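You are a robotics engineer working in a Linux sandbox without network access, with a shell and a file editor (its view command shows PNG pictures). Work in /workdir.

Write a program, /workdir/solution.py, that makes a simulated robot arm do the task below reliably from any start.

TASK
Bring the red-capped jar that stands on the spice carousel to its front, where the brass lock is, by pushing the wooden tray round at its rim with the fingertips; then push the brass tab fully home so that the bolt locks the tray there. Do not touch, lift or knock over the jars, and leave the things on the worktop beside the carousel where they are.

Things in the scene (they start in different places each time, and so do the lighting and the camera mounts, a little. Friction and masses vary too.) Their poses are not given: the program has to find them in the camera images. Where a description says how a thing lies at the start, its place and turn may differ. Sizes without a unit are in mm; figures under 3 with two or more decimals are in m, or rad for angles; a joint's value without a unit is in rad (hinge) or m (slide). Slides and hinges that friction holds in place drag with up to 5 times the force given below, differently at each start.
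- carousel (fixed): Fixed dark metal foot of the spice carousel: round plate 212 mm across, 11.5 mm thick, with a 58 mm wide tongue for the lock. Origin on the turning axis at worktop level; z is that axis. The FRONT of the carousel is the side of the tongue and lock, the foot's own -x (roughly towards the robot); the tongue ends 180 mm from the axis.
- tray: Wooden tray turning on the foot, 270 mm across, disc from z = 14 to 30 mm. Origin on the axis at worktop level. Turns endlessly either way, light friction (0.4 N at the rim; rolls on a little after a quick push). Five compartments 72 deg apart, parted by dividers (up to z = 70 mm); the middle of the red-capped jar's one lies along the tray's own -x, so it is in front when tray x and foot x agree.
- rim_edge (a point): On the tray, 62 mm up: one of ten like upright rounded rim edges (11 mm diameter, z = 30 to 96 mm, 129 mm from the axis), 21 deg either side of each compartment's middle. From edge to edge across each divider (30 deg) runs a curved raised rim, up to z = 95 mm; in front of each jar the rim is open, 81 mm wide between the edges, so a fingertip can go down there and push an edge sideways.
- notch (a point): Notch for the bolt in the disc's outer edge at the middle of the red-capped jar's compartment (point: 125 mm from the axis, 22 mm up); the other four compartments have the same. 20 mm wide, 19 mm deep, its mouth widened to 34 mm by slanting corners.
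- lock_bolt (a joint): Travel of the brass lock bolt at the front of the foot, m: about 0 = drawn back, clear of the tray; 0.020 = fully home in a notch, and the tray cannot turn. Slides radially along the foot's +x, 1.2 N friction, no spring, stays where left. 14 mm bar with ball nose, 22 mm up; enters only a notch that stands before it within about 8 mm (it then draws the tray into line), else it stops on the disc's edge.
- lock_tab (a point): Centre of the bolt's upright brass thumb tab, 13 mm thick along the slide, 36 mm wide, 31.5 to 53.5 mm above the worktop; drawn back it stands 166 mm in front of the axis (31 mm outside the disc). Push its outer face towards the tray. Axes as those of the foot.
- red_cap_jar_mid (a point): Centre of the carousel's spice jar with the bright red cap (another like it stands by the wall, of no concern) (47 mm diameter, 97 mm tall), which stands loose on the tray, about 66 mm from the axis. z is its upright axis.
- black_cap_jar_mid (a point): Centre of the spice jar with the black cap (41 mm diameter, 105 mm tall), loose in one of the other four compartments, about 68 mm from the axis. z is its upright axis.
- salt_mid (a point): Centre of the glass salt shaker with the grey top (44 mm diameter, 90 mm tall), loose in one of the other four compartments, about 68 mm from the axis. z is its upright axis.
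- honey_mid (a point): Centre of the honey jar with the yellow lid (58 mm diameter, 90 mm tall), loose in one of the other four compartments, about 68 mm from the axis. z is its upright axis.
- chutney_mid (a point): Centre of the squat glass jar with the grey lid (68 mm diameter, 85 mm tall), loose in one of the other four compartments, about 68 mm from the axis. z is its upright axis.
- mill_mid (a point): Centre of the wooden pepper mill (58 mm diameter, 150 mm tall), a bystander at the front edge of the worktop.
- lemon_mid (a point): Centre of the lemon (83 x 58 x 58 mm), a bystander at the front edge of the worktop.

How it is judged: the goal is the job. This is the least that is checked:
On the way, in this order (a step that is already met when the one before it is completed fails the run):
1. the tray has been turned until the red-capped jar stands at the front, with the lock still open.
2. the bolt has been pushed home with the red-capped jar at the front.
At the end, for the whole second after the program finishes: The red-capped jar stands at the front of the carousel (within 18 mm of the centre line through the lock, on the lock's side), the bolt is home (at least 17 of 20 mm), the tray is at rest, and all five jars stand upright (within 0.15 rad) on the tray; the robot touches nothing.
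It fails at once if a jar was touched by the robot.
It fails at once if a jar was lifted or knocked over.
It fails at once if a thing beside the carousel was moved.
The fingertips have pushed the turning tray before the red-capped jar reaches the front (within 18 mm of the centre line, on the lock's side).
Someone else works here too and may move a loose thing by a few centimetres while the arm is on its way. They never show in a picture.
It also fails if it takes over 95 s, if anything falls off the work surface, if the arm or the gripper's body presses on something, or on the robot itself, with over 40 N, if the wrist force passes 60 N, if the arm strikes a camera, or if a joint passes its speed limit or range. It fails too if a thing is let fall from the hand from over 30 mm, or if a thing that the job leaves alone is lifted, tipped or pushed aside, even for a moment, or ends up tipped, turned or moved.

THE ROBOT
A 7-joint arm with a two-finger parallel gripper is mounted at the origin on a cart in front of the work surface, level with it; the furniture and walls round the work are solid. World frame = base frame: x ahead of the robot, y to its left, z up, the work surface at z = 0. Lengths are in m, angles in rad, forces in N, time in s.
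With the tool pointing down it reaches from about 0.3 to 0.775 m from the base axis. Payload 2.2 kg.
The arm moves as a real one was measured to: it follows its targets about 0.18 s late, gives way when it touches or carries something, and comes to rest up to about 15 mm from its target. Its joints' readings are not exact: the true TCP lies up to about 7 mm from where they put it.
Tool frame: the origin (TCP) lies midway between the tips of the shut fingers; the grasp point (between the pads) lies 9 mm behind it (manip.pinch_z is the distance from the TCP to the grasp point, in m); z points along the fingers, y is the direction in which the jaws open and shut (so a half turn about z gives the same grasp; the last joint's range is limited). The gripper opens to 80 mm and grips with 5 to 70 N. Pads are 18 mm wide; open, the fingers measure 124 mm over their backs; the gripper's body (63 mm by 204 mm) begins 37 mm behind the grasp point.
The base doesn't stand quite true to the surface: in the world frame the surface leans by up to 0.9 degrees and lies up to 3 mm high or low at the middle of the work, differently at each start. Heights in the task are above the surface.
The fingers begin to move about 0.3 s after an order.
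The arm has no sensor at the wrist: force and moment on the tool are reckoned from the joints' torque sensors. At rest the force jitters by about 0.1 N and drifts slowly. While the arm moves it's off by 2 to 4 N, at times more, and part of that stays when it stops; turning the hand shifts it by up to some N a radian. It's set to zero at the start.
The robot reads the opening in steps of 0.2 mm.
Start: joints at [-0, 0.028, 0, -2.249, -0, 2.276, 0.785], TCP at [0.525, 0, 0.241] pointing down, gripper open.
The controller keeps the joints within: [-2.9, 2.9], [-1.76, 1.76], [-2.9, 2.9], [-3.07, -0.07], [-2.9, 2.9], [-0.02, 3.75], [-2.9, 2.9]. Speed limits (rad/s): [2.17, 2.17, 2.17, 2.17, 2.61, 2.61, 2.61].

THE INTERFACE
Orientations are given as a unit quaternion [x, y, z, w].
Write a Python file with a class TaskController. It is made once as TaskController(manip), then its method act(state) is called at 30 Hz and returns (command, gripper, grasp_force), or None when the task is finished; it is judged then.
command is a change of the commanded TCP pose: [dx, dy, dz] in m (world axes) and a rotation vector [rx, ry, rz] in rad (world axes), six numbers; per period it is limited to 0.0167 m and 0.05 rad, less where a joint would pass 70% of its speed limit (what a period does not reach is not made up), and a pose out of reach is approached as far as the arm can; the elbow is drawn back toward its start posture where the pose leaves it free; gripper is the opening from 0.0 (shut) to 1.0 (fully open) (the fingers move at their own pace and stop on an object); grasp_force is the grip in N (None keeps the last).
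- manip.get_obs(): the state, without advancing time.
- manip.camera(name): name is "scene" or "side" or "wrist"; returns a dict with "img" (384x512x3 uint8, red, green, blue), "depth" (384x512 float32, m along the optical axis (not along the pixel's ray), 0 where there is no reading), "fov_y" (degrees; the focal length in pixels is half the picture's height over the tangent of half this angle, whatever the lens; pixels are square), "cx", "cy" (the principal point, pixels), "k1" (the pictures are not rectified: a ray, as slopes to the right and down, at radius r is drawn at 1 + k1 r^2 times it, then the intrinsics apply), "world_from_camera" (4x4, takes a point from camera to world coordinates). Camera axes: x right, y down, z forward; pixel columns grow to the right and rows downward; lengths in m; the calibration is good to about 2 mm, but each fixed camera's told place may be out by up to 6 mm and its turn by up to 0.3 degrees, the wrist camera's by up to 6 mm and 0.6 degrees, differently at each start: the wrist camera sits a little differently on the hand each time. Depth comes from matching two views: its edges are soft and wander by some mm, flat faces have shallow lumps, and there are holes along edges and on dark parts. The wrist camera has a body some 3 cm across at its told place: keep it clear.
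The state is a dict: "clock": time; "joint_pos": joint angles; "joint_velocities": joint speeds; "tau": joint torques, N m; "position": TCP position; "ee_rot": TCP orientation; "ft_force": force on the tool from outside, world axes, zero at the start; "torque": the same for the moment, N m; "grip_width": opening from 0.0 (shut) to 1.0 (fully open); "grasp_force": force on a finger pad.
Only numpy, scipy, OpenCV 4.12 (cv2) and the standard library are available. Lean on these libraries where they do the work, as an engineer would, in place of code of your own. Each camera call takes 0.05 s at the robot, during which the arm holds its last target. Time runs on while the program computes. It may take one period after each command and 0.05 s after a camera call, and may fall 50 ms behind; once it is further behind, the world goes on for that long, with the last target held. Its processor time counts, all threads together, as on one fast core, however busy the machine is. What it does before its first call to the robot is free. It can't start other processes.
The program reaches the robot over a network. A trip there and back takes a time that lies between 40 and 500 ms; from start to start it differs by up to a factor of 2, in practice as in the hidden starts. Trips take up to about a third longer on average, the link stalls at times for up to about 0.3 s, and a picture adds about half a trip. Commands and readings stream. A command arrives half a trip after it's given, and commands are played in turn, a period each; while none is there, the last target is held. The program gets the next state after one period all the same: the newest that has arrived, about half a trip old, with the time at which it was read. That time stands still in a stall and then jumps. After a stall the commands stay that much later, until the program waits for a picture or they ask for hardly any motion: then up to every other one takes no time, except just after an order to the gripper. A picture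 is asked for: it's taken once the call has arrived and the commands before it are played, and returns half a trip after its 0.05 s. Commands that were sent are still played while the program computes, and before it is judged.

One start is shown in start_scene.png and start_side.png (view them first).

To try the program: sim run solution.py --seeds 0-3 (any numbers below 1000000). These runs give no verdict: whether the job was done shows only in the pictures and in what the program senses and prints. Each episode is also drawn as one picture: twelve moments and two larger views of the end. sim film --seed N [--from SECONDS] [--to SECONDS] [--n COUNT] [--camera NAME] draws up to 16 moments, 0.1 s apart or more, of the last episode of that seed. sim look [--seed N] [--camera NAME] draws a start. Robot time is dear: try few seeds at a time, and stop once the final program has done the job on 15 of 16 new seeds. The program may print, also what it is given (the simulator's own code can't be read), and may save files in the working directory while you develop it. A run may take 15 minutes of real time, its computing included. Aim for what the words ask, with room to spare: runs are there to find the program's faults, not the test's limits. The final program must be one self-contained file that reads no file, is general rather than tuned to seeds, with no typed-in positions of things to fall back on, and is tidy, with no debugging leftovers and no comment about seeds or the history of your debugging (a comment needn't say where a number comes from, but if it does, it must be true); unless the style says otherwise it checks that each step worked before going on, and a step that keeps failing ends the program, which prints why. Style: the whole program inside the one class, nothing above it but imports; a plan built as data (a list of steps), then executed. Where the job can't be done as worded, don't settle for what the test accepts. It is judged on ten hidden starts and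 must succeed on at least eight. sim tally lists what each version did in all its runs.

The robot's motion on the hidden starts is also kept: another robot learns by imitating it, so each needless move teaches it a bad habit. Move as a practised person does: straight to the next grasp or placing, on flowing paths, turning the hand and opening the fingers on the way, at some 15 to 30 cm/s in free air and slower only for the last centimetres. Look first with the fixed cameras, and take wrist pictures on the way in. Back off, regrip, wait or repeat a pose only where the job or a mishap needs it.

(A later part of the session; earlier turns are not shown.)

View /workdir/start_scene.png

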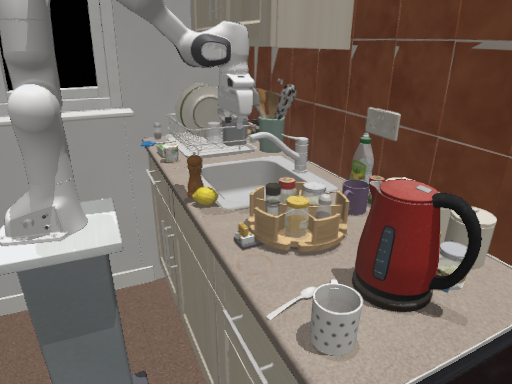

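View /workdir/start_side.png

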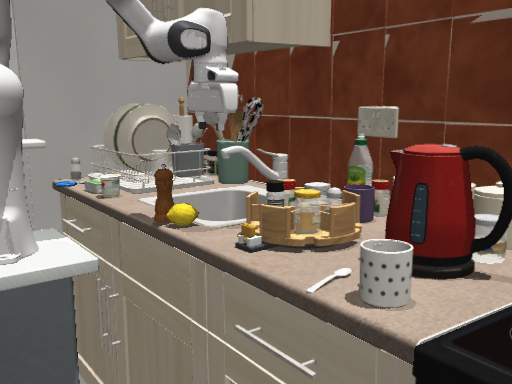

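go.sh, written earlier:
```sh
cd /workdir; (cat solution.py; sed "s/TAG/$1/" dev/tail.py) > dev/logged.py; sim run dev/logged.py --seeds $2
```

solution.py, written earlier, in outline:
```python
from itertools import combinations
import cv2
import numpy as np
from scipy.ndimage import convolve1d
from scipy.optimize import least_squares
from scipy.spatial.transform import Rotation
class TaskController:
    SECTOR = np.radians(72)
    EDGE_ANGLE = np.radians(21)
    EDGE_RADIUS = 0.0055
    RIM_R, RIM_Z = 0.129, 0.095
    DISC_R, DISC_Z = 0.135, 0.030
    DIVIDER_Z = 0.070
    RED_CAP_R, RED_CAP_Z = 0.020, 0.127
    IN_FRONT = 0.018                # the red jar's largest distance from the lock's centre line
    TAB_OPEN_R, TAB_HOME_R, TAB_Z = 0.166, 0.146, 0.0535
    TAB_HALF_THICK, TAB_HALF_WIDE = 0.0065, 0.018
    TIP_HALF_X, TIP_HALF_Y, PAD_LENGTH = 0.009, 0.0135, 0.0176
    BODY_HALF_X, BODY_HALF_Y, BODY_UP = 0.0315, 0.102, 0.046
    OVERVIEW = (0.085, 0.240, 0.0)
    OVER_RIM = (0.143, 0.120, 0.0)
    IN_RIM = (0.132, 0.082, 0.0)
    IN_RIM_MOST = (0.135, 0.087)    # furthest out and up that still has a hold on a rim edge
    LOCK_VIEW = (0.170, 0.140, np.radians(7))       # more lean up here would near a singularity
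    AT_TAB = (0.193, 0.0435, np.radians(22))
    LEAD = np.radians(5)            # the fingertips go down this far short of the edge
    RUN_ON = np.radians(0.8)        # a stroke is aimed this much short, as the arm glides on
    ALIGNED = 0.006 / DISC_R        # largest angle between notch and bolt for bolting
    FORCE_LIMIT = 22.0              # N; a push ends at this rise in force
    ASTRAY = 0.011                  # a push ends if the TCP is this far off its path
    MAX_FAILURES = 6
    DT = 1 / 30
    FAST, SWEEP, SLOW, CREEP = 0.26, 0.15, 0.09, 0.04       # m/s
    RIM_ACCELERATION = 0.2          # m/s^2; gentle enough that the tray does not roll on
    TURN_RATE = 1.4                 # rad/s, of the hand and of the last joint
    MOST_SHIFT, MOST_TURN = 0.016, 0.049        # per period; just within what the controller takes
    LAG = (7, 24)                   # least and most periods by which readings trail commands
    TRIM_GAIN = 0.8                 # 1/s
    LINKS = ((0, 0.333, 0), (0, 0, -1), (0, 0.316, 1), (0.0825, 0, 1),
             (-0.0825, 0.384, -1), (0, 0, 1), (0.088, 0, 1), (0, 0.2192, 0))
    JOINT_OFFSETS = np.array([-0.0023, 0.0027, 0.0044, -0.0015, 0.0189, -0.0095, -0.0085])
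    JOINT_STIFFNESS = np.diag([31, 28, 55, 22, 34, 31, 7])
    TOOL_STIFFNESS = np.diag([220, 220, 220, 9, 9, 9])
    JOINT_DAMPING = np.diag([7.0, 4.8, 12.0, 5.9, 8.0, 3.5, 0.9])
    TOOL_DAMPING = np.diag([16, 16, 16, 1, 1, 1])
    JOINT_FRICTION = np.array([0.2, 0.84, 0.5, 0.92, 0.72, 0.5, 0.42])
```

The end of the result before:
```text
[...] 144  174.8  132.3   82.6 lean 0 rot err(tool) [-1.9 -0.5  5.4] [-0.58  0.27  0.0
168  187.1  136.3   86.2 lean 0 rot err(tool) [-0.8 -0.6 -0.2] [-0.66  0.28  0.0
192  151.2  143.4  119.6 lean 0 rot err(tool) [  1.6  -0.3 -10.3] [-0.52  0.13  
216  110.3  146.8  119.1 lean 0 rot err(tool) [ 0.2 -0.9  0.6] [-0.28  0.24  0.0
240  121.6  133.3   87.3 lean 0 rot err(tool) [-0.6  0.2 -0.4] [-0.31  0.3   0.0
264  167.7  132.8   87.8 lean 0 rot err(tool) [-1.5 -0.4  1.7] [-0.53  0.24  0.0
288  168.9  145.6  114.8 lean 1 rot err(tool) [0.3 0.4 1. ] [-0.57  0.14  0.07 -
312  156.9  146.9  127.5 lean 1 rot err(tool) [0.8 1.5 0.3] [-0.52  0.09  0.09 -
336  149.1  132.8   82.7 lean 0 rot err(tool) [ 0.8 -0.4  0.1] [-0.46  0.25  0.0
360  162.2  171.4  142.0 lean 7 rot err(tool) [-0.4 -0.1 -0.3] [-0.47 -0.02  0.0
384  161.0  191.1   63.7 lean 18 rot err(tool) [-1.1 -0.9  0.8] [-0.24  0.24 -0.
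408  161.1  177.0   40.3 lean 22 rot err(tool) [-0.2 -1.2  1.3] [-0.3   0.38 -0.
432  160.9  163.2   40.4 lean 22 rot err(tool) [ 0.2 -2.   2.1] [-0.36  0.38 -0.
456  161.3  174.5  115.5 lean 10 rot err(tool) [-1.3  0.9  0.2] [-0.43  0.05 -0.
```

```bash
cd /workdir && sim run solution.py --seeds 200-207
```

```text
seed 200: ran (14.32 s, 0.09 s of it while the program computed)
  peaks (forces smoothed over 0.04 s; joint_speed as a share of its limit): {'wrist_N': 19.96, 'joint_speed': 0.53}
  printed:
    Done: the red-capped jar is 1.2 mm from the centre line, and the bolt is 20.5 mm in.
seed 201: ran (17.54 s, 0.09 s of it while the program computed)
  peaks (forces smoothed over 0.04 s; joint_speed as a share of its limit): {'wrist_N': 17.23, 'joint_speed': 0.54}
  printed:
    Done: the red-capped jar is 3.3 mm from the centre line, and the bolt is 19.9 mm in.
seed 202: ran (11.62 s, 0.06 s of it while the program computed)
  peaks (forces smoothed over 0.04 s; joint_speed as a share of its limit): {'wrist_N': 14.26, 'joint_speed': 0.52}
  printed:
    Done: the red-capped jar is 6.4 mm from the centre line, and the bolt is 19.8 mm in.
seed 203: ran (17.3 s, 0.08 s of it while the program computed)
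  peaks (forces smoothed over 0.04 s; joint_speed as a share of its limit): {'wrist_N': 15.79, 'joint_speed': 0.53}
  printed:
    Done: the red-capped jar is 4.5 mm from the centre line, and the bolt is 20.7 mm in.
seed 204: ran (16.04 s)
  peaks (forces smoothed over 0.04 s; joint_speed as a share of its limit): {'wrist_N': 15.86, 'joint_speed': 0.54}
  printed:
    Done: the red-capped jar is 6.8 mm from the centre line, and the bolt is 19.7 mm in.
seed 205: ran (11.9 s, 0.06 s of it while the program computed)
  peaks (forces smoothed over 0.04 s; joint_speed as a share of its limit): {'wrist_N': 19.35, 'joint_speed': 0.49}
  printed:
    Done: the red-capped jar is 9.0 mm from the centre line, and the bolt is 19.9 mm in.
seed 206: ran (17.2 s, 0.07 s of it while the program computed)
  peaks (forces smoothed over 0.04 s; joint_speed as a share of its limit): {'wrist_N': 18.73, 'joint_speed': 0.53}
  printed:
    Failed: a jar leaves no room for the hand at this gap.
    Done: the red-capped jar is 1.0 mm from the centre line, and the bolt is 20.5 mm in.
seed 207: ran (16.52 s, 0.19 s of it while the program computed)
  peaks (forces smoothed over 0.04 s; joint_speed as a share of its limit): {'wrist_N': 17.76, 'joint_speed': 0.53}
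  printed:
    Done: the red-capped jar is 5.7 mm from the centre line, and the bolt is 19.6 mm in.
seed 200 drawn, picture: /workdir/pics/film_63_200.png
seed 201 drawn, picture: /workdir/pics/film_63_201.png
seed 202 drawn, picture: /workdir/pics/film_63_202.png
seed 203 drawn, picture: /workdir/pics/film_63_203.png
seed 204 drawn, picture: /workdir/pics/film_63_204.png
seed 205 drawn, picture: /workdir/pics/film_63_205.png
seed 206 drawn, picture: /workdir/pics/film_63_206.png
seed 207 drawn, picture: /workdir/pics/film_63_207.png
8 run
```

```bash
cd /workdir && cat > dev/mont.py <<'E'
import sys,cv2,numpy as np
ims=[cv2.resize(cv2.imread(f)[675:],None,fx=.66,fy=.66,interpolation=cv2.INTER_AREA) for f in sys.argv[1:]]
cv2.imwrite('a.png',np.vstack([np.hstack(ims[i:i+2]) for i in range(0,len(ims),2)]))
E
python dev/mont.py pics/film_63_20?.png
```

View /workdir/a.png

View /workdir/pics/film_63_206.png

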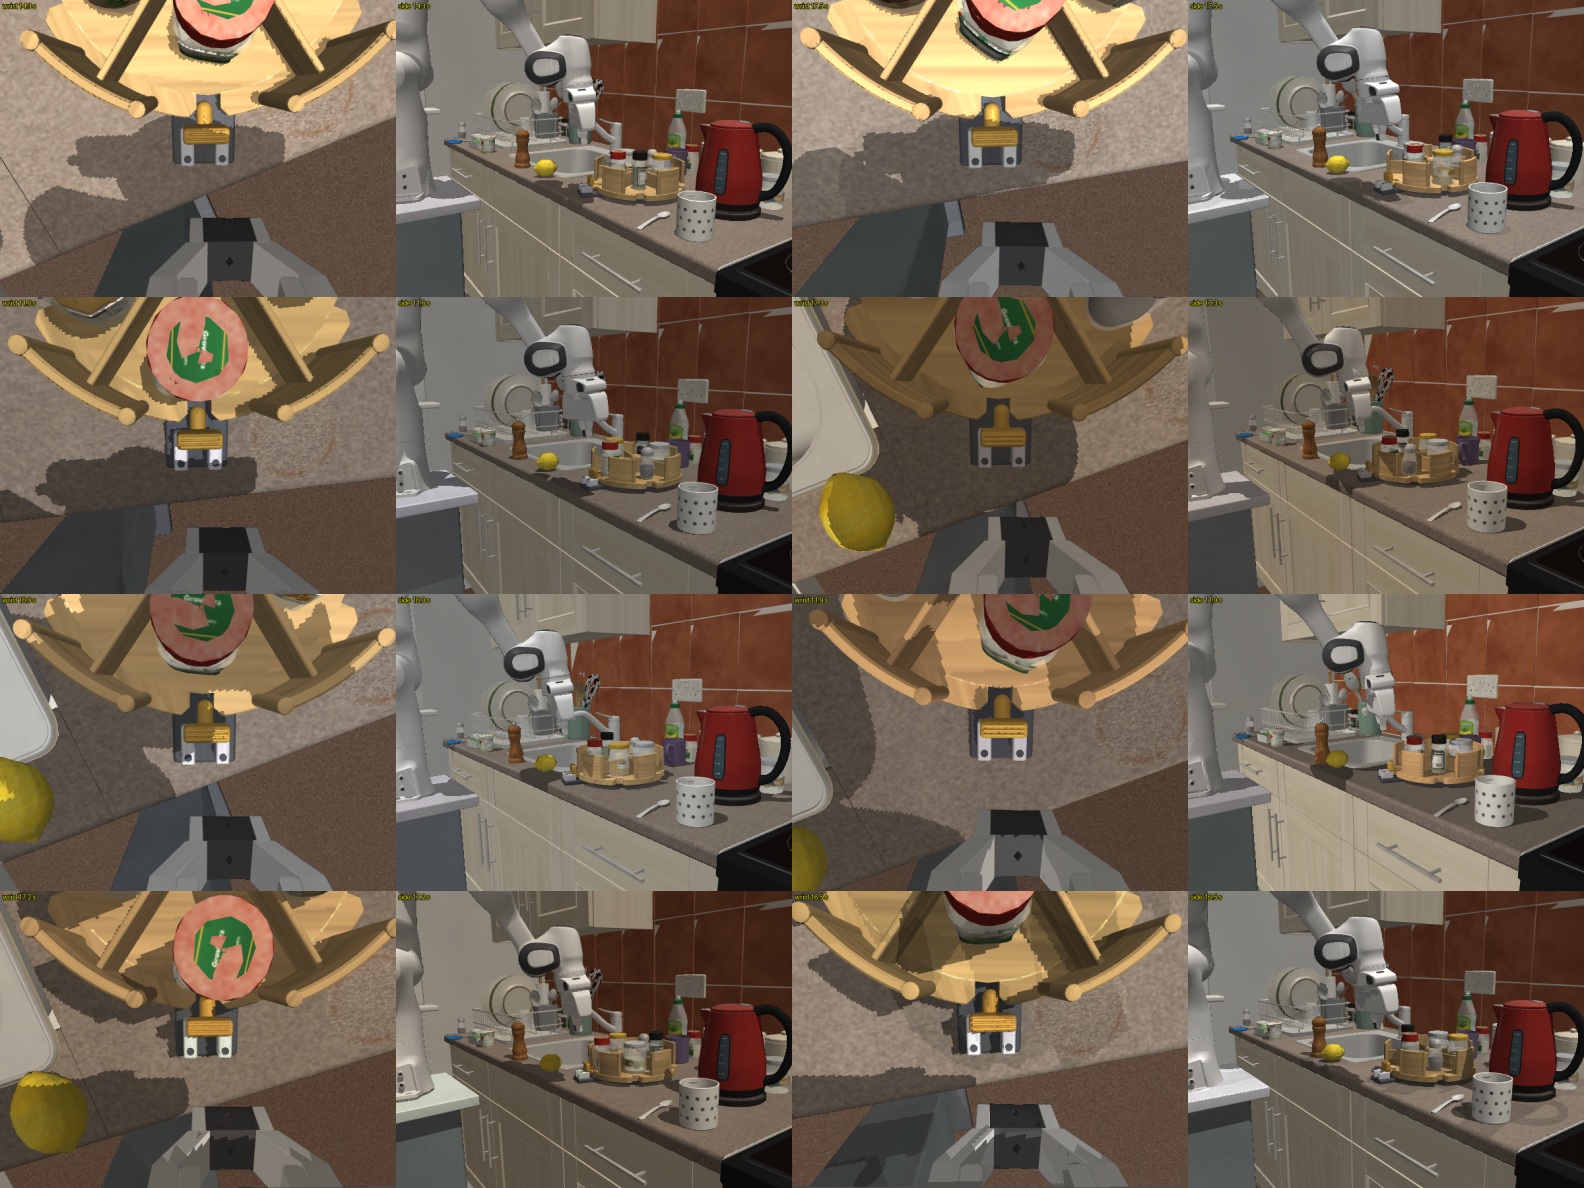

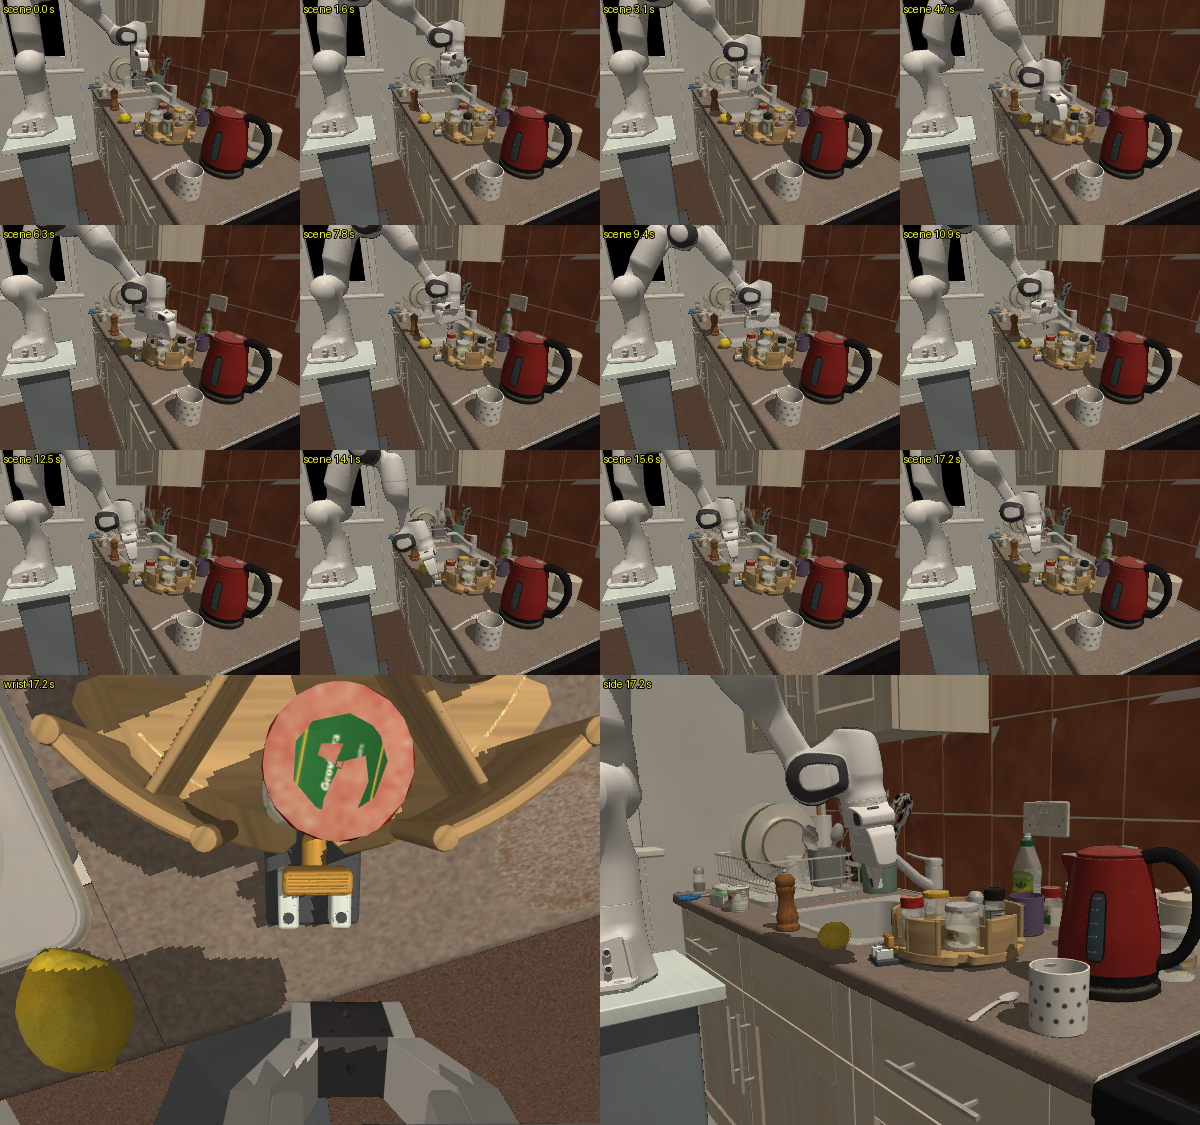

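```bash
cd /workdir && sim film --seed 206 --from 13.2 --to 16.8 --n 12 --camera side; sim film --seed 206 --from 12.6 --to 17.2 --n 12 --camera wrist
```

```text
picture: /workdir/pics/part_2_206.png
picture: /workdir/pics/part_3_206.png
```

View /workdir/pics/part_2_206.png

View /workdir/pics/part_3_206.png

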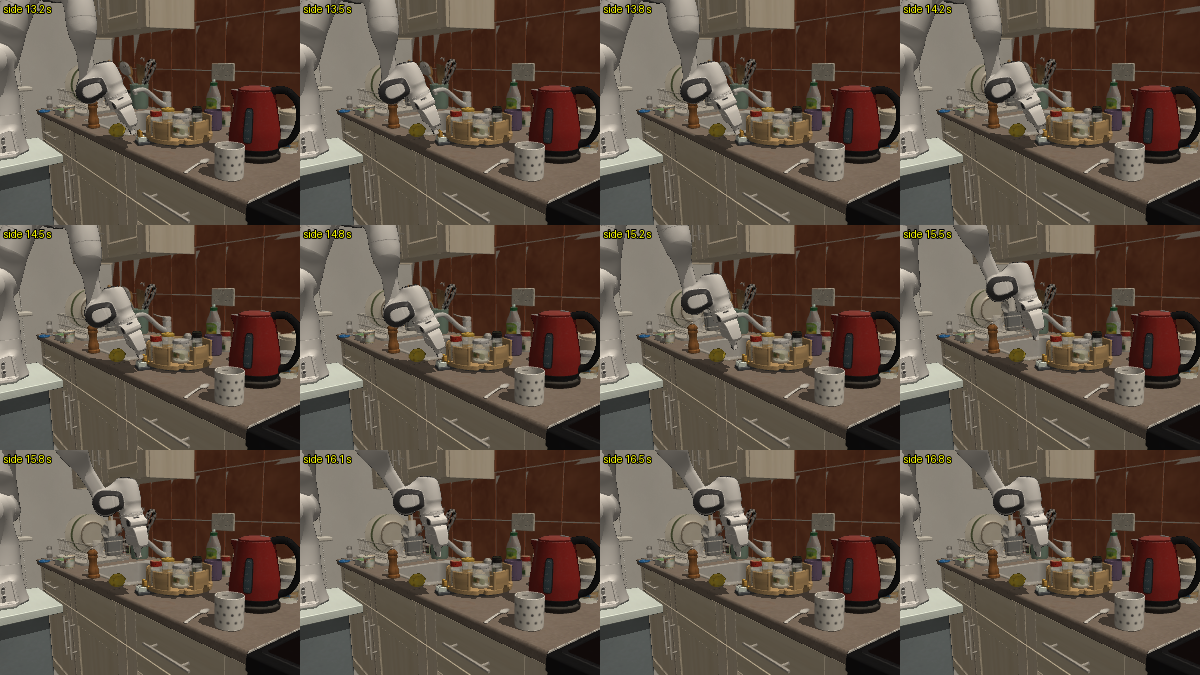

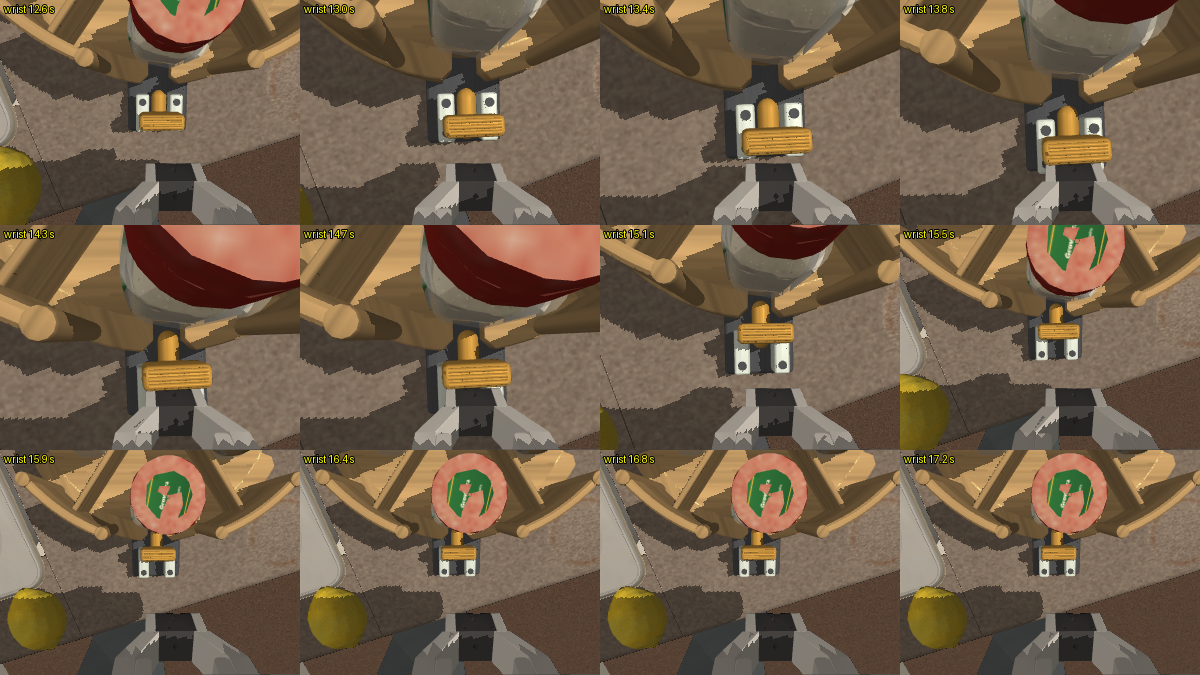

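```bash
cd /workdir && cat dev/tail.py | head -50; python - <<'E'
import pickle,numpy as np,sys
sys.path.insert(0,'.')
d=pickle.load(open('data/I_1338_4511.pkl','rb'));print(d.keys())
for k in d:
    if k!='log':
        v=d[k]; print(k,type(v),len(v) if hasattr(v,'__len__') else v)
E
```

```bash
cd /workdir && sim run solution.py --seeds 208-215
```

```text

import pickle, os, time
Base=TaskController
class Cam:
    def __init__(s,m,o): s.m=m;s.o=o;s.get_obs=m.get_obs
    def camera(s,n):
        c=s.m.camera(n);s.o.pics.append(dict(c,name=n,i=len(s.o.log)));return c
class TaskController(Base):
    def __init__(s,m):
        s.log=[];s.pics=[];s.looks=[];super().__init__(Cam(m,s))
    def act(s,st):
        r=super().act(st)
        if r is None:
            s.manip.camera('scene')
            name='%s_%d_%d'%('TAG',s.pics[1]['world_from_camera'][0,3]*1e4,s.pics[1]['world_from_camera'][2,3]*1e4)
            print(name);pickle.dump(dict(log=s.log,pics=s.pics,looks=s.looks),open('/workdir/data/%s.pkl'%name,'wb'))
        else: s.log.append(dict(st=st,pose=s.pose.copy(),p=s.kinematics(s.joints)[0][:3,3],q=Rotation.from_matrix(s.kinematics(s.joints)[0][:3,:3]).as_quat(),joints=s.joints,trim=s.trim.copy(),drag=s.drag.copy(),c=s.centre.copy(),err=s.error.copy(),pos=s.measured()[0][:3,3]))
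        return r
    def show(s,l):
        print('%.1f'%s.state['clock'],l,(s.centre*1e3).round(1),'red %.1f front %.1f'%(np.degrees(s.red)%360,np.degrees(s.front)),'tab',s.tab_r and round(s.tab_r*1e3,1))
    def survey(s):
        super().survey();s.show('survey');print(' arc',np.degrees(s.arc).round(),'shun',s.shunned)
    def calibrate(s,p):
        super().calibrate(p);print(' shift',(s.mount_shift*1e3).round(1))
    def choose_strokes(s,a):
        r=super().choose_strokes(a);print(' strokes',[(x['sense'],round(np.degrees(s.entry(x))),round(np.degrees(x['short']))) for x in r]);return r
    def look(s):
        P,C=yield from super().look()
        s.looks.append((len(s.log),s.centre.copy(),s.red,s.front))
        r,a,h=s.cylindrical(P);m=(h>.108)&(h<.14)&(r<.125);o=[]
        for k in range(5):
            b=s.wrap(a-s.red-k*s.SECTOR);q=m&(abs(b)<.63)
            o.append('%d/%d'%(np.percentile(r[q],99)*1e3,np.percentile(h[q],90)*1e3) if q.sum()>800 else '-')
        s.show('look '+' '.join(o))
        return P,C
    def find_tab(s,*a):
        r=super().find_tab(*a);print('     tab',r,s.tab_r and round(s.tab_r*1e3,1),'front %.1f miss %.1f'%(np.degrees(s.front),np.degrees(s.wrap(s.red-s.front))),'jar',np.round(s.red_jar(),4),'aim',np.degrees(np.array(s.aim())-[s.front,0]).round(1));return r
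    def place_in_gap(s,a):
        r=super().place_in_gap(a);print('     gap',s.compartment(s.entry(a)),r and np.round(r,4));return r
dict_keys(['log', 'pics', 'looks'])
pics <class 'list'> 9
looks <class 'list'> 5
```

```text
seed 208: ran (16.02 s, 0.07 s of it while the program computed)
  peaks (forces smoothed over 0.04 s; joint_speed as a share of its limit): {'wrist_N': 21.89, 'joint_speed': 0.54}
  printed:
    Done: the red-capped jar is 2.6 mm from the centre line, and the bolt is 19.7 mm in.
seed 209: ran (16.93 s, 0.13 s of it while the program computed)
  peaks (forces smoothed over 0.04 s; joint_speed as a share of its limit): {'wrist_N': 19.86, 'joint_speed': 0.54}
  printed:
    Done: the red-capped jar is 12.8 mm from the centre line, and the bolt is 19.4 mm in.
seed 210: ran (17.42 s, 0.06 s of it while the program computed)
  peaks (forces smoothed over 0.04 s; joint_speed as a share of its limit): {'wrist_N': 16.38, 'joint_speed': 0.53}
  printed:
    Done: the red-capped jar is 14.1 mm from the centre line, and the bolt is 20.2 mm in.
seed 211: ran (20.57 s, 0.06 s of it while the program computed)
  peaks (forces smoothed over 0.04 s; joint_speed as a share of its limit): {'wrist_N': 22.93, 'joint_speed': 0.54}
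  printed:
    Failed: a jar leaves no room for the hand at this gap.
    Failed: there is no room for the hand along the rim.
    Done: the red-capped jar is 5.0 mm from the centre line, and the bolt is 19.6 mm in.
seed 212: ran (15.45 s, 0.08 s of it while the program computed)
  peaks (forces smoothed over 0.04 s; joint_speed as a share of its limit): {'wrist_N': 15.34, 'joint_speed': 0.55}
  printed:
    Done: the red-capped jar is 1.5 mm from the centre line, and the bolt is 20.3 mm in.
seed 213: ran (13.61 s)
  peaks (forces smoothed over 0.04 s; joint_speed as a share of its limit): {'wrist_N': 18.23, 'joint_speed': 0.5}
  printed:
    Failed: the tray stopped -3.1 degrees from its goal.
    Done: the red-capped jar is 12.0 mm from the centre line, and the bolt is 20.7 mm in.
seed 214: ran (11.45 s)
  peaks (forces smoothed over 0.04 s; joint_speed as a share of its limit): {'wrist_N': 17.27, 'joint_speed': 0.52}
  printed:
    Done: the red-capped jar is 3.2 mm from the centre line, and the bolt is 20.2 mm in.
seed 215: ran (17.4 s, 0.07 s of it while the program computed)
  peaks (forces smoothed over 0.04 s; joint_speed as a share of its limit): {'wrist_N': 18.47, 'joint_speed': 0.54}
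  printed:
    Done: the red-capped jar is 2.8 mm from the centre line, and the bolt is 19.1 mm in.
seed 208 drawn, picture: /workdir/pics/film_71_208.png
seed 209 drawn, picture: /workdir/pics/film_71_209.png
seed 210 drawn, picture: /workdir/pics/film_71_210.png
seed 211 drawn, picture: /workdir/pics/film_71_211.png
seed 212 drawn, picture: /workdir/pics/film_71_212.png
seed 213 drawn, picture: /workdir/pics/film_71_213.png
seed 214 drawn, picture: /workdir/pics/film_71_214.png
seed 215 drawn, picture: /workdir/pics/film_71_215.png
8 run
```

```bash
cd /workdir && python dev/mont.py pics/film_71_2*.png; bash dev/go.sh J 211
```

View /workdir/a.png

View /workdir/pics/film_71_211.png

```text
seed 211: ran (17.32 s)
  peaks (forces smoothed over 0.04 s; joint_speed as a share of its limit): {'wrist_N': 16.98, 'joint_speed': 0.54}
  printed:
    0.0 survey [ 556.6 -247.7   -3.7] red 10.9 front 174.2 tab None
     arc [ 72. 246.] shun {np.int64(4)}
     strokes [(1, 162, 97), (1, 18, 0)]
     shift [-1.4  0.5 -1.2]
    2.0 look - 95/119 94/121 95/116 - [ 559.7 -247.3   -1.9] red 10.6 front 174.2 tab None
         tab True 164.3 front 172.9 miss -162.3 jar [0.0645 0.    ] aim [0.  2.5]
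         gap 2 [0.132 0.082 0.   ]
    8.0 look 112/128 - - - - [ 558.4 -247.4   -1.4] red 75.2 front 172.9 tab 164.3
         gap 0 [0.135 0.087 0.   ]
    11.9 look 111/128 - - - - [ 559.9 -248.    -1.7] red 173.5 front 172.9 tab 164.3
         tab True 165.5 front 172.5 miss 1.0 jar [0.0911 0.0044] aim [0.  2.5]
    15.8 look 111/128 - - - - [ 559.9 -247.8   -1.6] red 173.6 front 172.5 tab 165.5
         tab True 146.1 front 172.7 miss 0.9 jar [0.091  0.0045] aim [0.  2.5]
    Done: the red-capped jar is 5.9 mm from the centre line, and the bolt is 19.9 mm in.
    J_1438_4597
seed 211 drawn, picture: /workdir/pics/film_72_211.png
1 run
```

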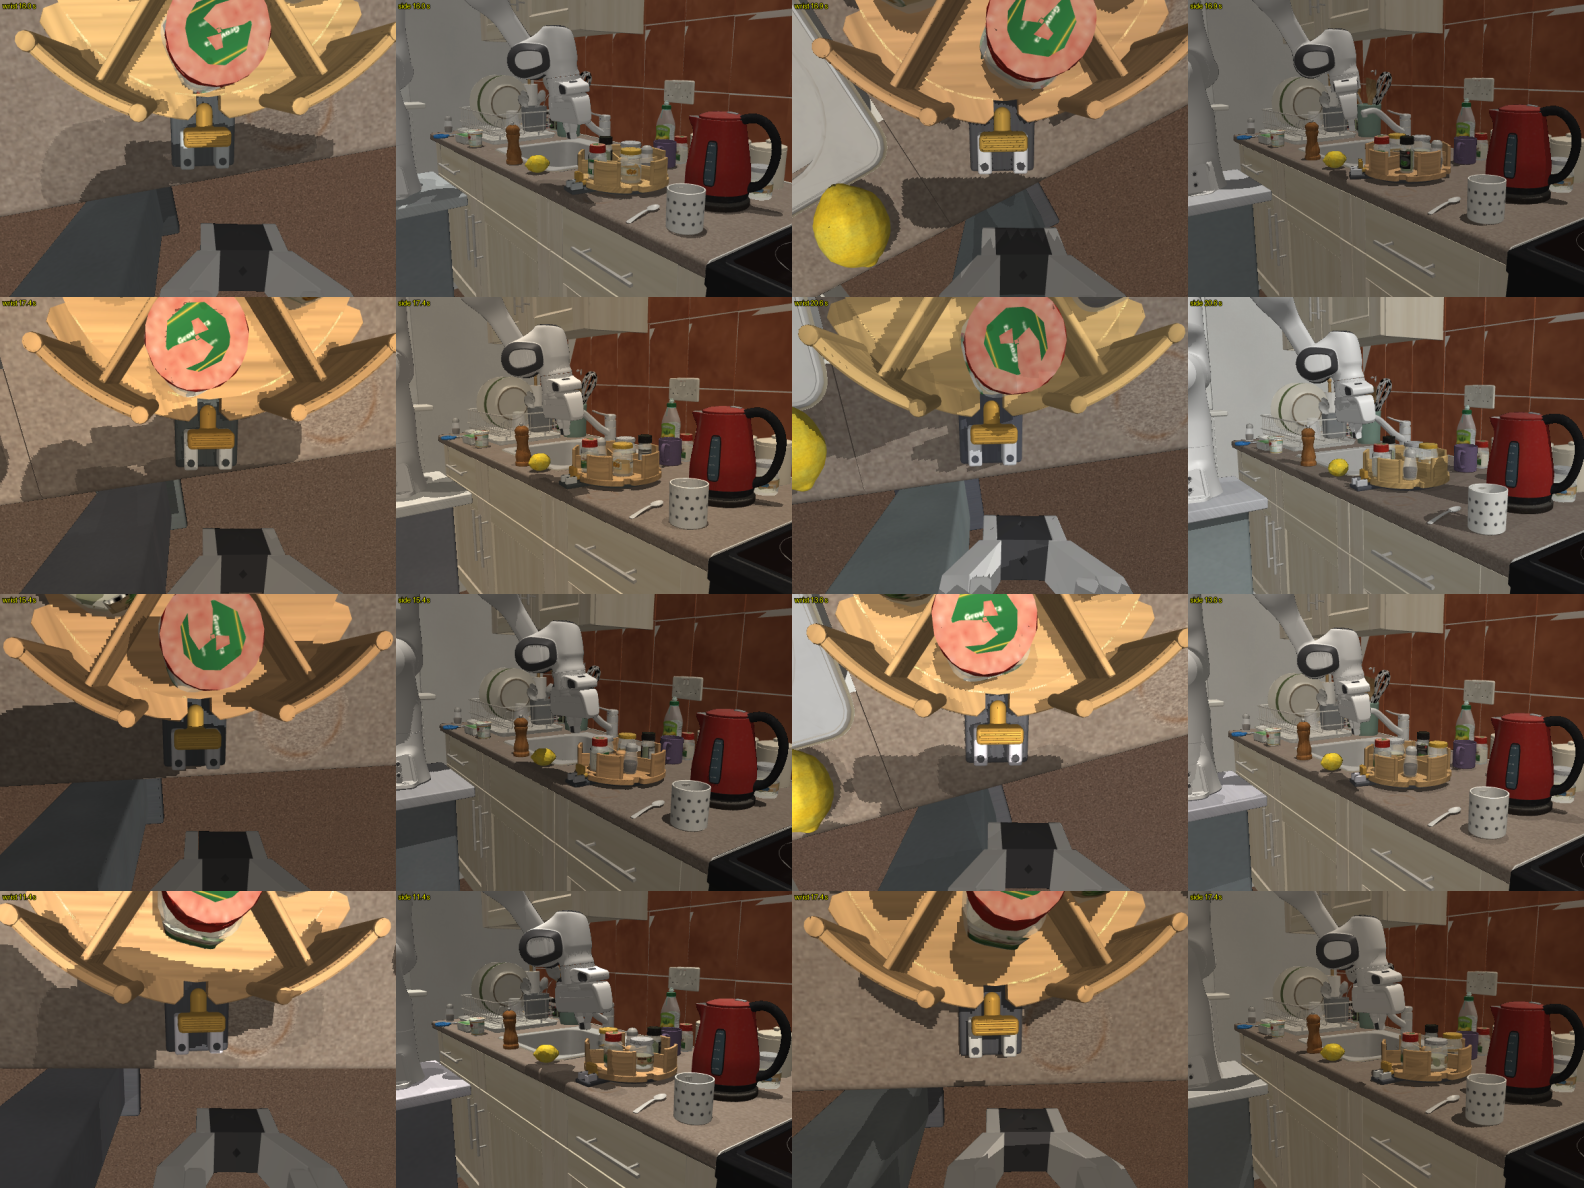

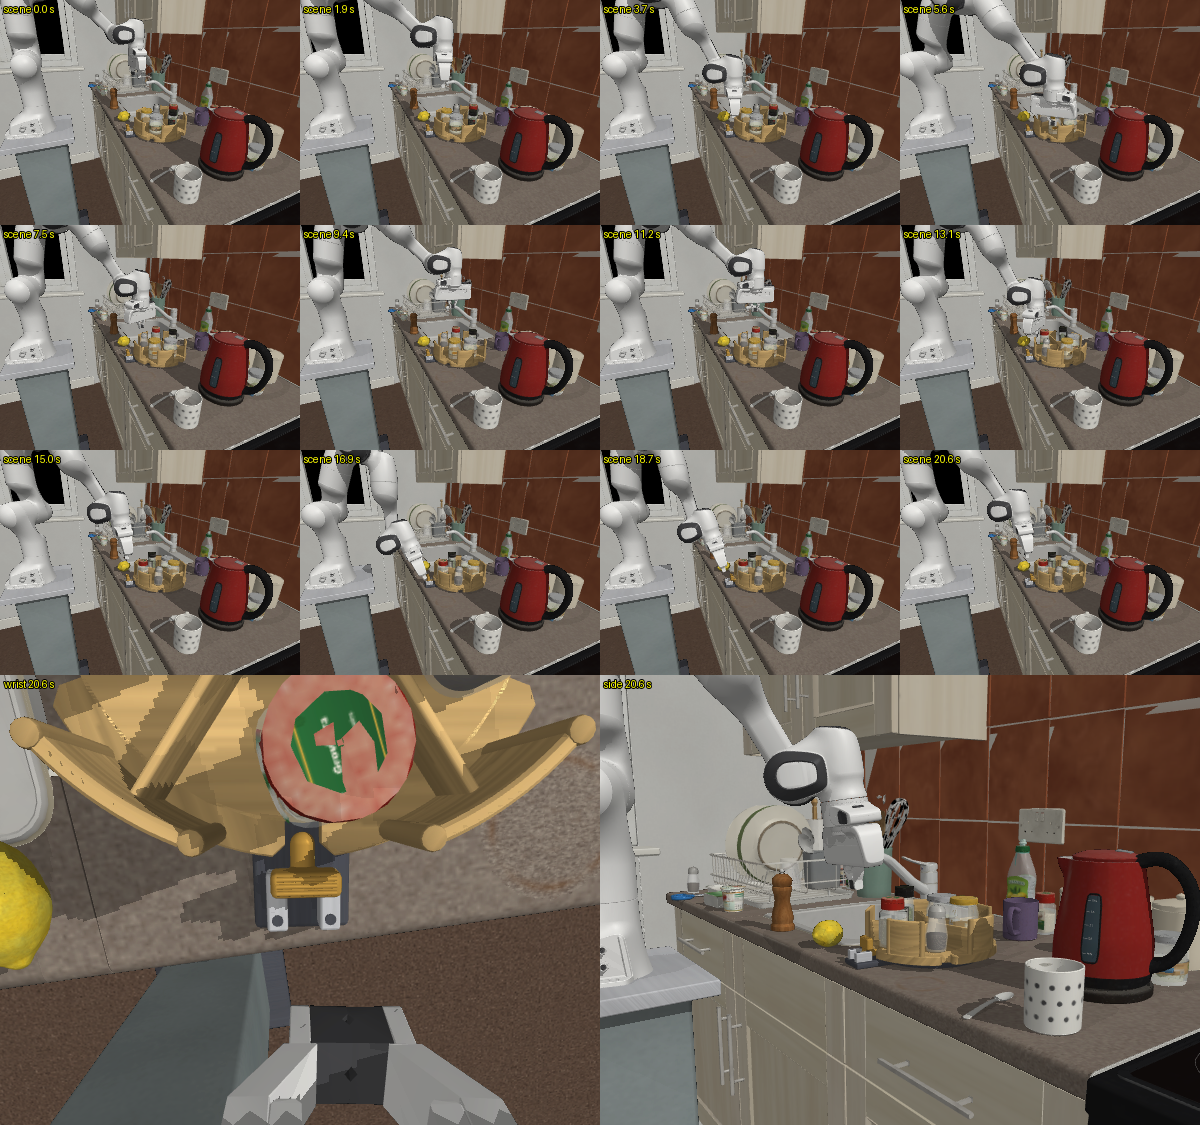

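```bash
cd /workdir && cat > dev/mv.py <<'E'
import sys,pickle,glob,numpy as np
sys.path.insert(0,'/workdir')
from solution import TaskController as T
for f in sorted(glob.glob('/workdir/data/[EFIJ]_*.pkl')):
    d=pickle.load(open(f,'rb'));t=T.__new__(T);t.rays={}
    if not d.get('looks'): continue
    looks=d['looks'];out=[];w=0
    for n,p in enumerate(d['pics']):
        if n==0 and p['name']=='wrist': continue
        t.manip=type('M',(),{'camera':staticmethod(lambda name:p)})
        P,C,cam=t.picture(p['name']);P=t.transform(cam,P)
        lk=min(looks,key=lambda l:abs(l[0]-p['i']));t.centre=lk[1]
        r,a,h=t.cylindrical(P);hu,s,v=C.T
        m=(r<.125)&(h>.108)&(h<.135)&((hu<=(13 if p['name']=='wrist' else 7))|(hu>=172))&(s>70)&(v>40)
        if m.sum()<8: out.append('%s@%d -'%(p['name'][:2],p['i']));continue
        Q=P[m,:2];c=np.median(Q,0)
        if p['name']!='wrist':
            u=c-cam[:2,3];c=c+.012*u/np.linalg.norm(u)
        else: c=np.percentile(Q,[3,97],axis=0).mean(0)
        c=c-t.centre[:2];ang=np.arctan2(c[1],c[0])-lk[2];ang=(ang+T.SECTOR/2)%T.SECTOR-T.SECTOR/2;R=np.hypot(*c)*1e3
        out.append('%s@%d (%d,%d)'%(p['name'][:2],p['i'],R*np.cos(ang),R*np.sin(ang)))
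    print(f[-15:-4],' '.join(out))
E
python dev/mv.py
```

```text
E_1230_4596 sc@0 (73,-12) si@0 (67,-7) wr@54 (73,1) wr@169 (75,-1) wr@283 (74,0) sc@283 (70,3)
E_1409_4403 sc@0 (59,6) si@0 (61,11) wr@60 - wr@204 (73,0) wr@318 (83,3) wr@433 (82,2) sc@433 (72,2)
E_1467_4417 sc@0 (93,-1) si@0 (94,-3) wr@48 (85,6) wr@143 (86,2) wr@204 (86,3) wr@313 (87,3) sc@313 (91,5)
E_1502_4588 sc@0 (73,3) si@0 (69,0) wr@51 (68,9) wr@163 (75,6) wr@277 (75,6) sc@277 (69,13)
E_1539_4727 sc@0 (87,-10) si@0 (82,-6) wr@57 (85,0) wr@175 (81,0) wr@283 (80,0) sc@283 (89,3)
F_1187_4225 sc@0 (77,-10) si@0 (67,0) wr@48 - wr@210 (75,0) wr@311 (79,-1) wr@421 (78,0) sc@421 (73,15)
F_1238_4435 sc@0 (76,19) si@0 (84,13) wr@45 (75,14) wr@141 (86,13) wr@253 (86,12) sc@253 (87,19)
F_1360_4660 sc@0 (90,-15) si@0 (91,-16) wr@42 (89,-20) wr@155 (94,-16) wr@262 (94,-17) sc@262 (92,-13)
F_1390_4453 sc@0 (48,-7) si@0 (59,-5) wr@54 - wr@239 (75,-4) wr@340 (76,-3) wr@447 (75,-3) sc@447 (74,5)
F_1394_4543 sc@0 (64,1) si@0 (58,0) wr@46 (66,0) wr@229 (79,5) wr@336 (78,4) sc@336 (64,0)
F_1450_4330 sc@0 (66,8) si@0 (67,6) wr@53 - wr@216 (73,0) wr@320 (81,7) wr@426 (80,7) sc@426 (79,9)
I_1338_4511 sc@0 (72,17) si@0 (85,13) wr@51 (80,10) wr@207 (79,12) wr@293 (81,16) wr@354 (82,17) wr@460 (81,17) sc@460 (89,23)
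J_1438_4597 sc@0 (71,0) si@0 (84,11) wr@42 - wr@210 (87,0) wr@317 (89,6) wr@426 (88,6) sc@426 (102,16)
```

```bash
cd /workdir && for s in 206 207 202 210; do sim film --seed $s --from 0 --to 2.8 --n 4 --camera scene; done; python -c "
import cv2,glob
for f in sorted(glob.glob('pics/part_*')): print(f,cv2.imread(f).shape)"
```

```text
picture: /workdir/pics/part_4_206.png
picture: /workdir/pics/part_5_207.png
picture: /workdir/pics/part_6_202.png
picture: /workdir/pics/part_7_210.png
pics/part_0_1.png (900, 1200, 3)
pics/part_1_102.png (675, 1200, 3)
pics/part_2_206.png (675, 1200, 3)
pics/part_3_206.png (675, 1200, 3)
pics/part_4_206.png (900, 1200, 3)
pics/part_5_207.png (900, 1200, 3)
pics/part_6_202.png (900, 1200, 3)
pics/part_7_210.png (900, 1200, 3)
```

```bash
cd /workdir && python -c "
import cv2,numpy as np
rows=[]
for f in ['part_4_206','part_5_207','part_6_202','part_7_210']:
    im=cv2.imread('pics/%s.png'%f)
    fr=[im[y:y+450,x:x+600] for y in (0,450) for x in (0,600)]
    rows.append(np.hstack([cv2.resize(a[180:300,230:410],None,fx=2.2,fy=2.2,interpolation=cv2.INTER_CUBIC) for a in fr]))
cv2.imwrite('a.png',np.vstack(rows))"
```

View /workdir/a.png

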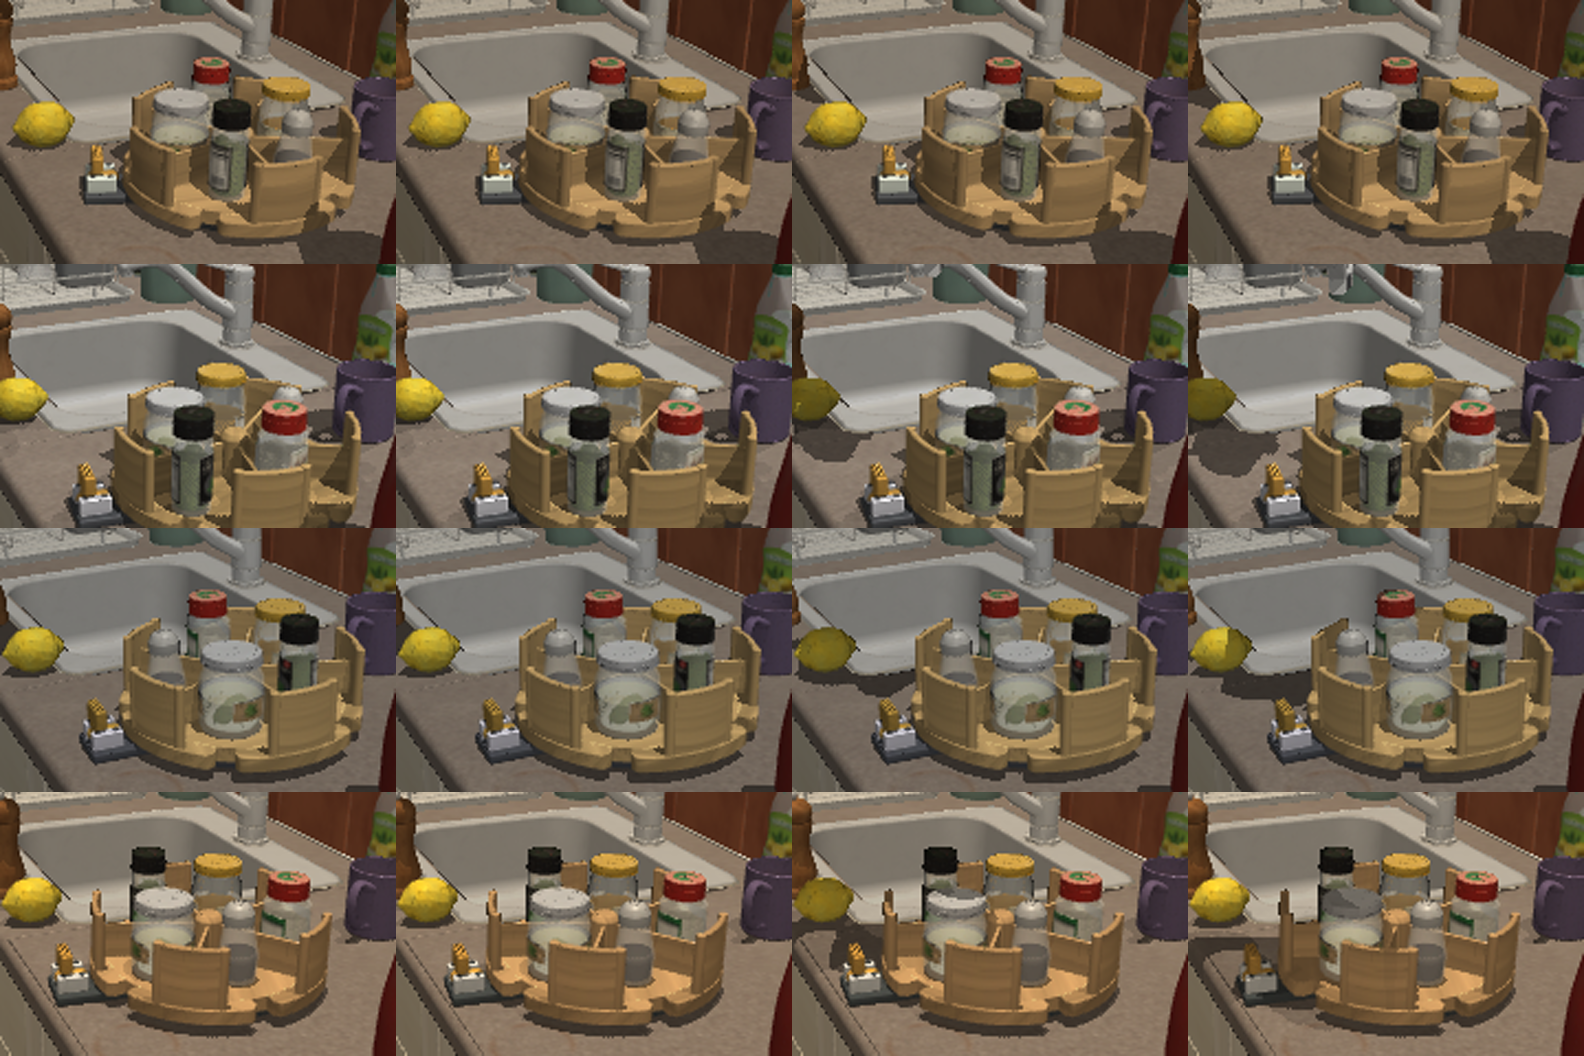

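```bash
cd /workdir && python - <<'E'
import pickle,numpy as np
from solution import TaskController as T
d=pickle.load(open('data/J_1438_4597.pkl','rb'));L=d['log'];t=T.__new__(T)
mount=np.linalg.inv(t.kinematics(L[0]['st']['joint_pos'])[0])@d['pics'][0]['world_from_camera']
cam=mount[:3,3]+np.array([-1.4,.5,-1.2])*1e-3;print('cam in tool',cam.round(4))
rows=[];cl=[]
for i,l in enumerate(L):
    M=t.kinematics(l['st']['joint_pos']+T.JOINT_OFFSETS)[0];p=M[:3,3]-l['c'];c=M[:3,:3]@cam+p
    if 215<i<310 and p[2]<.127: rows.append((np.hypot(*p[:2]),p[2]))
    if i>320: cl.append((np.hypot(*c[:2]),c[2]))
rows=np.array(rows);cl=np.array(cl)
print('red-gap stroke: min TCP radius %.1f, min height %.1f'%tuple(rows.min(0)*1e3))
for edge in (.111,.117,.120):
    dist=np.hypot(np.maximum(cl[:,0]-edge,0),np.maximum(cl[:,1]-.127,0));k=dist.argmin()
    print('cap edge',edge,'camera centre to cap %.1f mm'%(dist[k]*1e3),(cl[k]*1e3).round())
E
sim tally; python -m pyflakes solution.py 2>/dev/null; grep -n -i "seed\|debug\|pickle\|open(" solution.py; diff <(head -n $(wc -l < solution.py) dev/logged.py) solution.py && echo same
```

```text
cam in tool [ 0.0695 -0.012  -0.0925]
red-gap stroke: min TCP radius 131.9, min height 85.5
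cap edge 0.111 camera centre to cap 27.5 mm [129. 148.]
cap edge 0.117 camera centre to cap 24.0 mm [129. 148.]
cap edge 0.12 camera centre to cap 22.6 mm [129. 148.]
versions 1-4: 15 runs
version 5, dev/logged.py: 3 runs, on seeds 0-2; peak wrist force 2 N, highest fall 0 mm, largest shift of a thing to be left alone 0 mm
version 6, dev/logged.py: 3 runs, on seeds 0-2; peak wrist force 19 N, highest fall 0 mm, largest shift of a thing to be left alone 0 mm
version 7, dev/logged.py: 6 runs, on seeds 3-8; peak wrist force 24 N, highest fall 0 mm, largest shift of a thing to be left alone 0 mm
version 8, dev/logged.py: 6 runs, on seeds 3-5,9-11; peak wrist force 21 N, highest fall 0 mm, largest shift of a thing to be left alone 0 mm
version 9, dev/logged.py: 5 runs, on seeds 4,11-14; peak wrist force 19 N, highest fall 0 mm, largest shift of a thing to be left alone 1 mm
version 10, dev/logged.py: 6 runs, on seeds 15-20; peak wrist force 20 N, highest fall 0 mm, largest shift of a thing to be left alone 0 mm
version 11, dev/logged.py: 1 runs, on seeds 16; peak wrist force 17 N, highest fall 0 mm, largest shift of a thing to be left alone 0 mm
version 12, solution.py: 8 runs, on seeds 100-107; peak wrist force 20 N, highest fall 0 mm, largest shift of a thing to be left alone 0 mm
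version 13, dev/logged.py: 1 runs, on seeds 102; peak wrist force 17 N, highest fall 0 mm, largest shift of a thing to be left alone 0 mm
version 14, dev/logged.py: 1 runs, on seeds 102; peak wrist force 17 N, highest fall 0 mm, largest shift of a thing to be left alone 0 mm
version 15, solution.py as it stands: 16 runs, on seeds 200-215; peak wrist force 23 N, highest fall 0 mm, largest shift of a thing to be left alone 0 mm
version 16, dev/logged.py: 1 runs, on seeds 211; peak wrist force 17 N, highest fall 0 mm, largest shift of a thing to be left alone 0 mm
same
```

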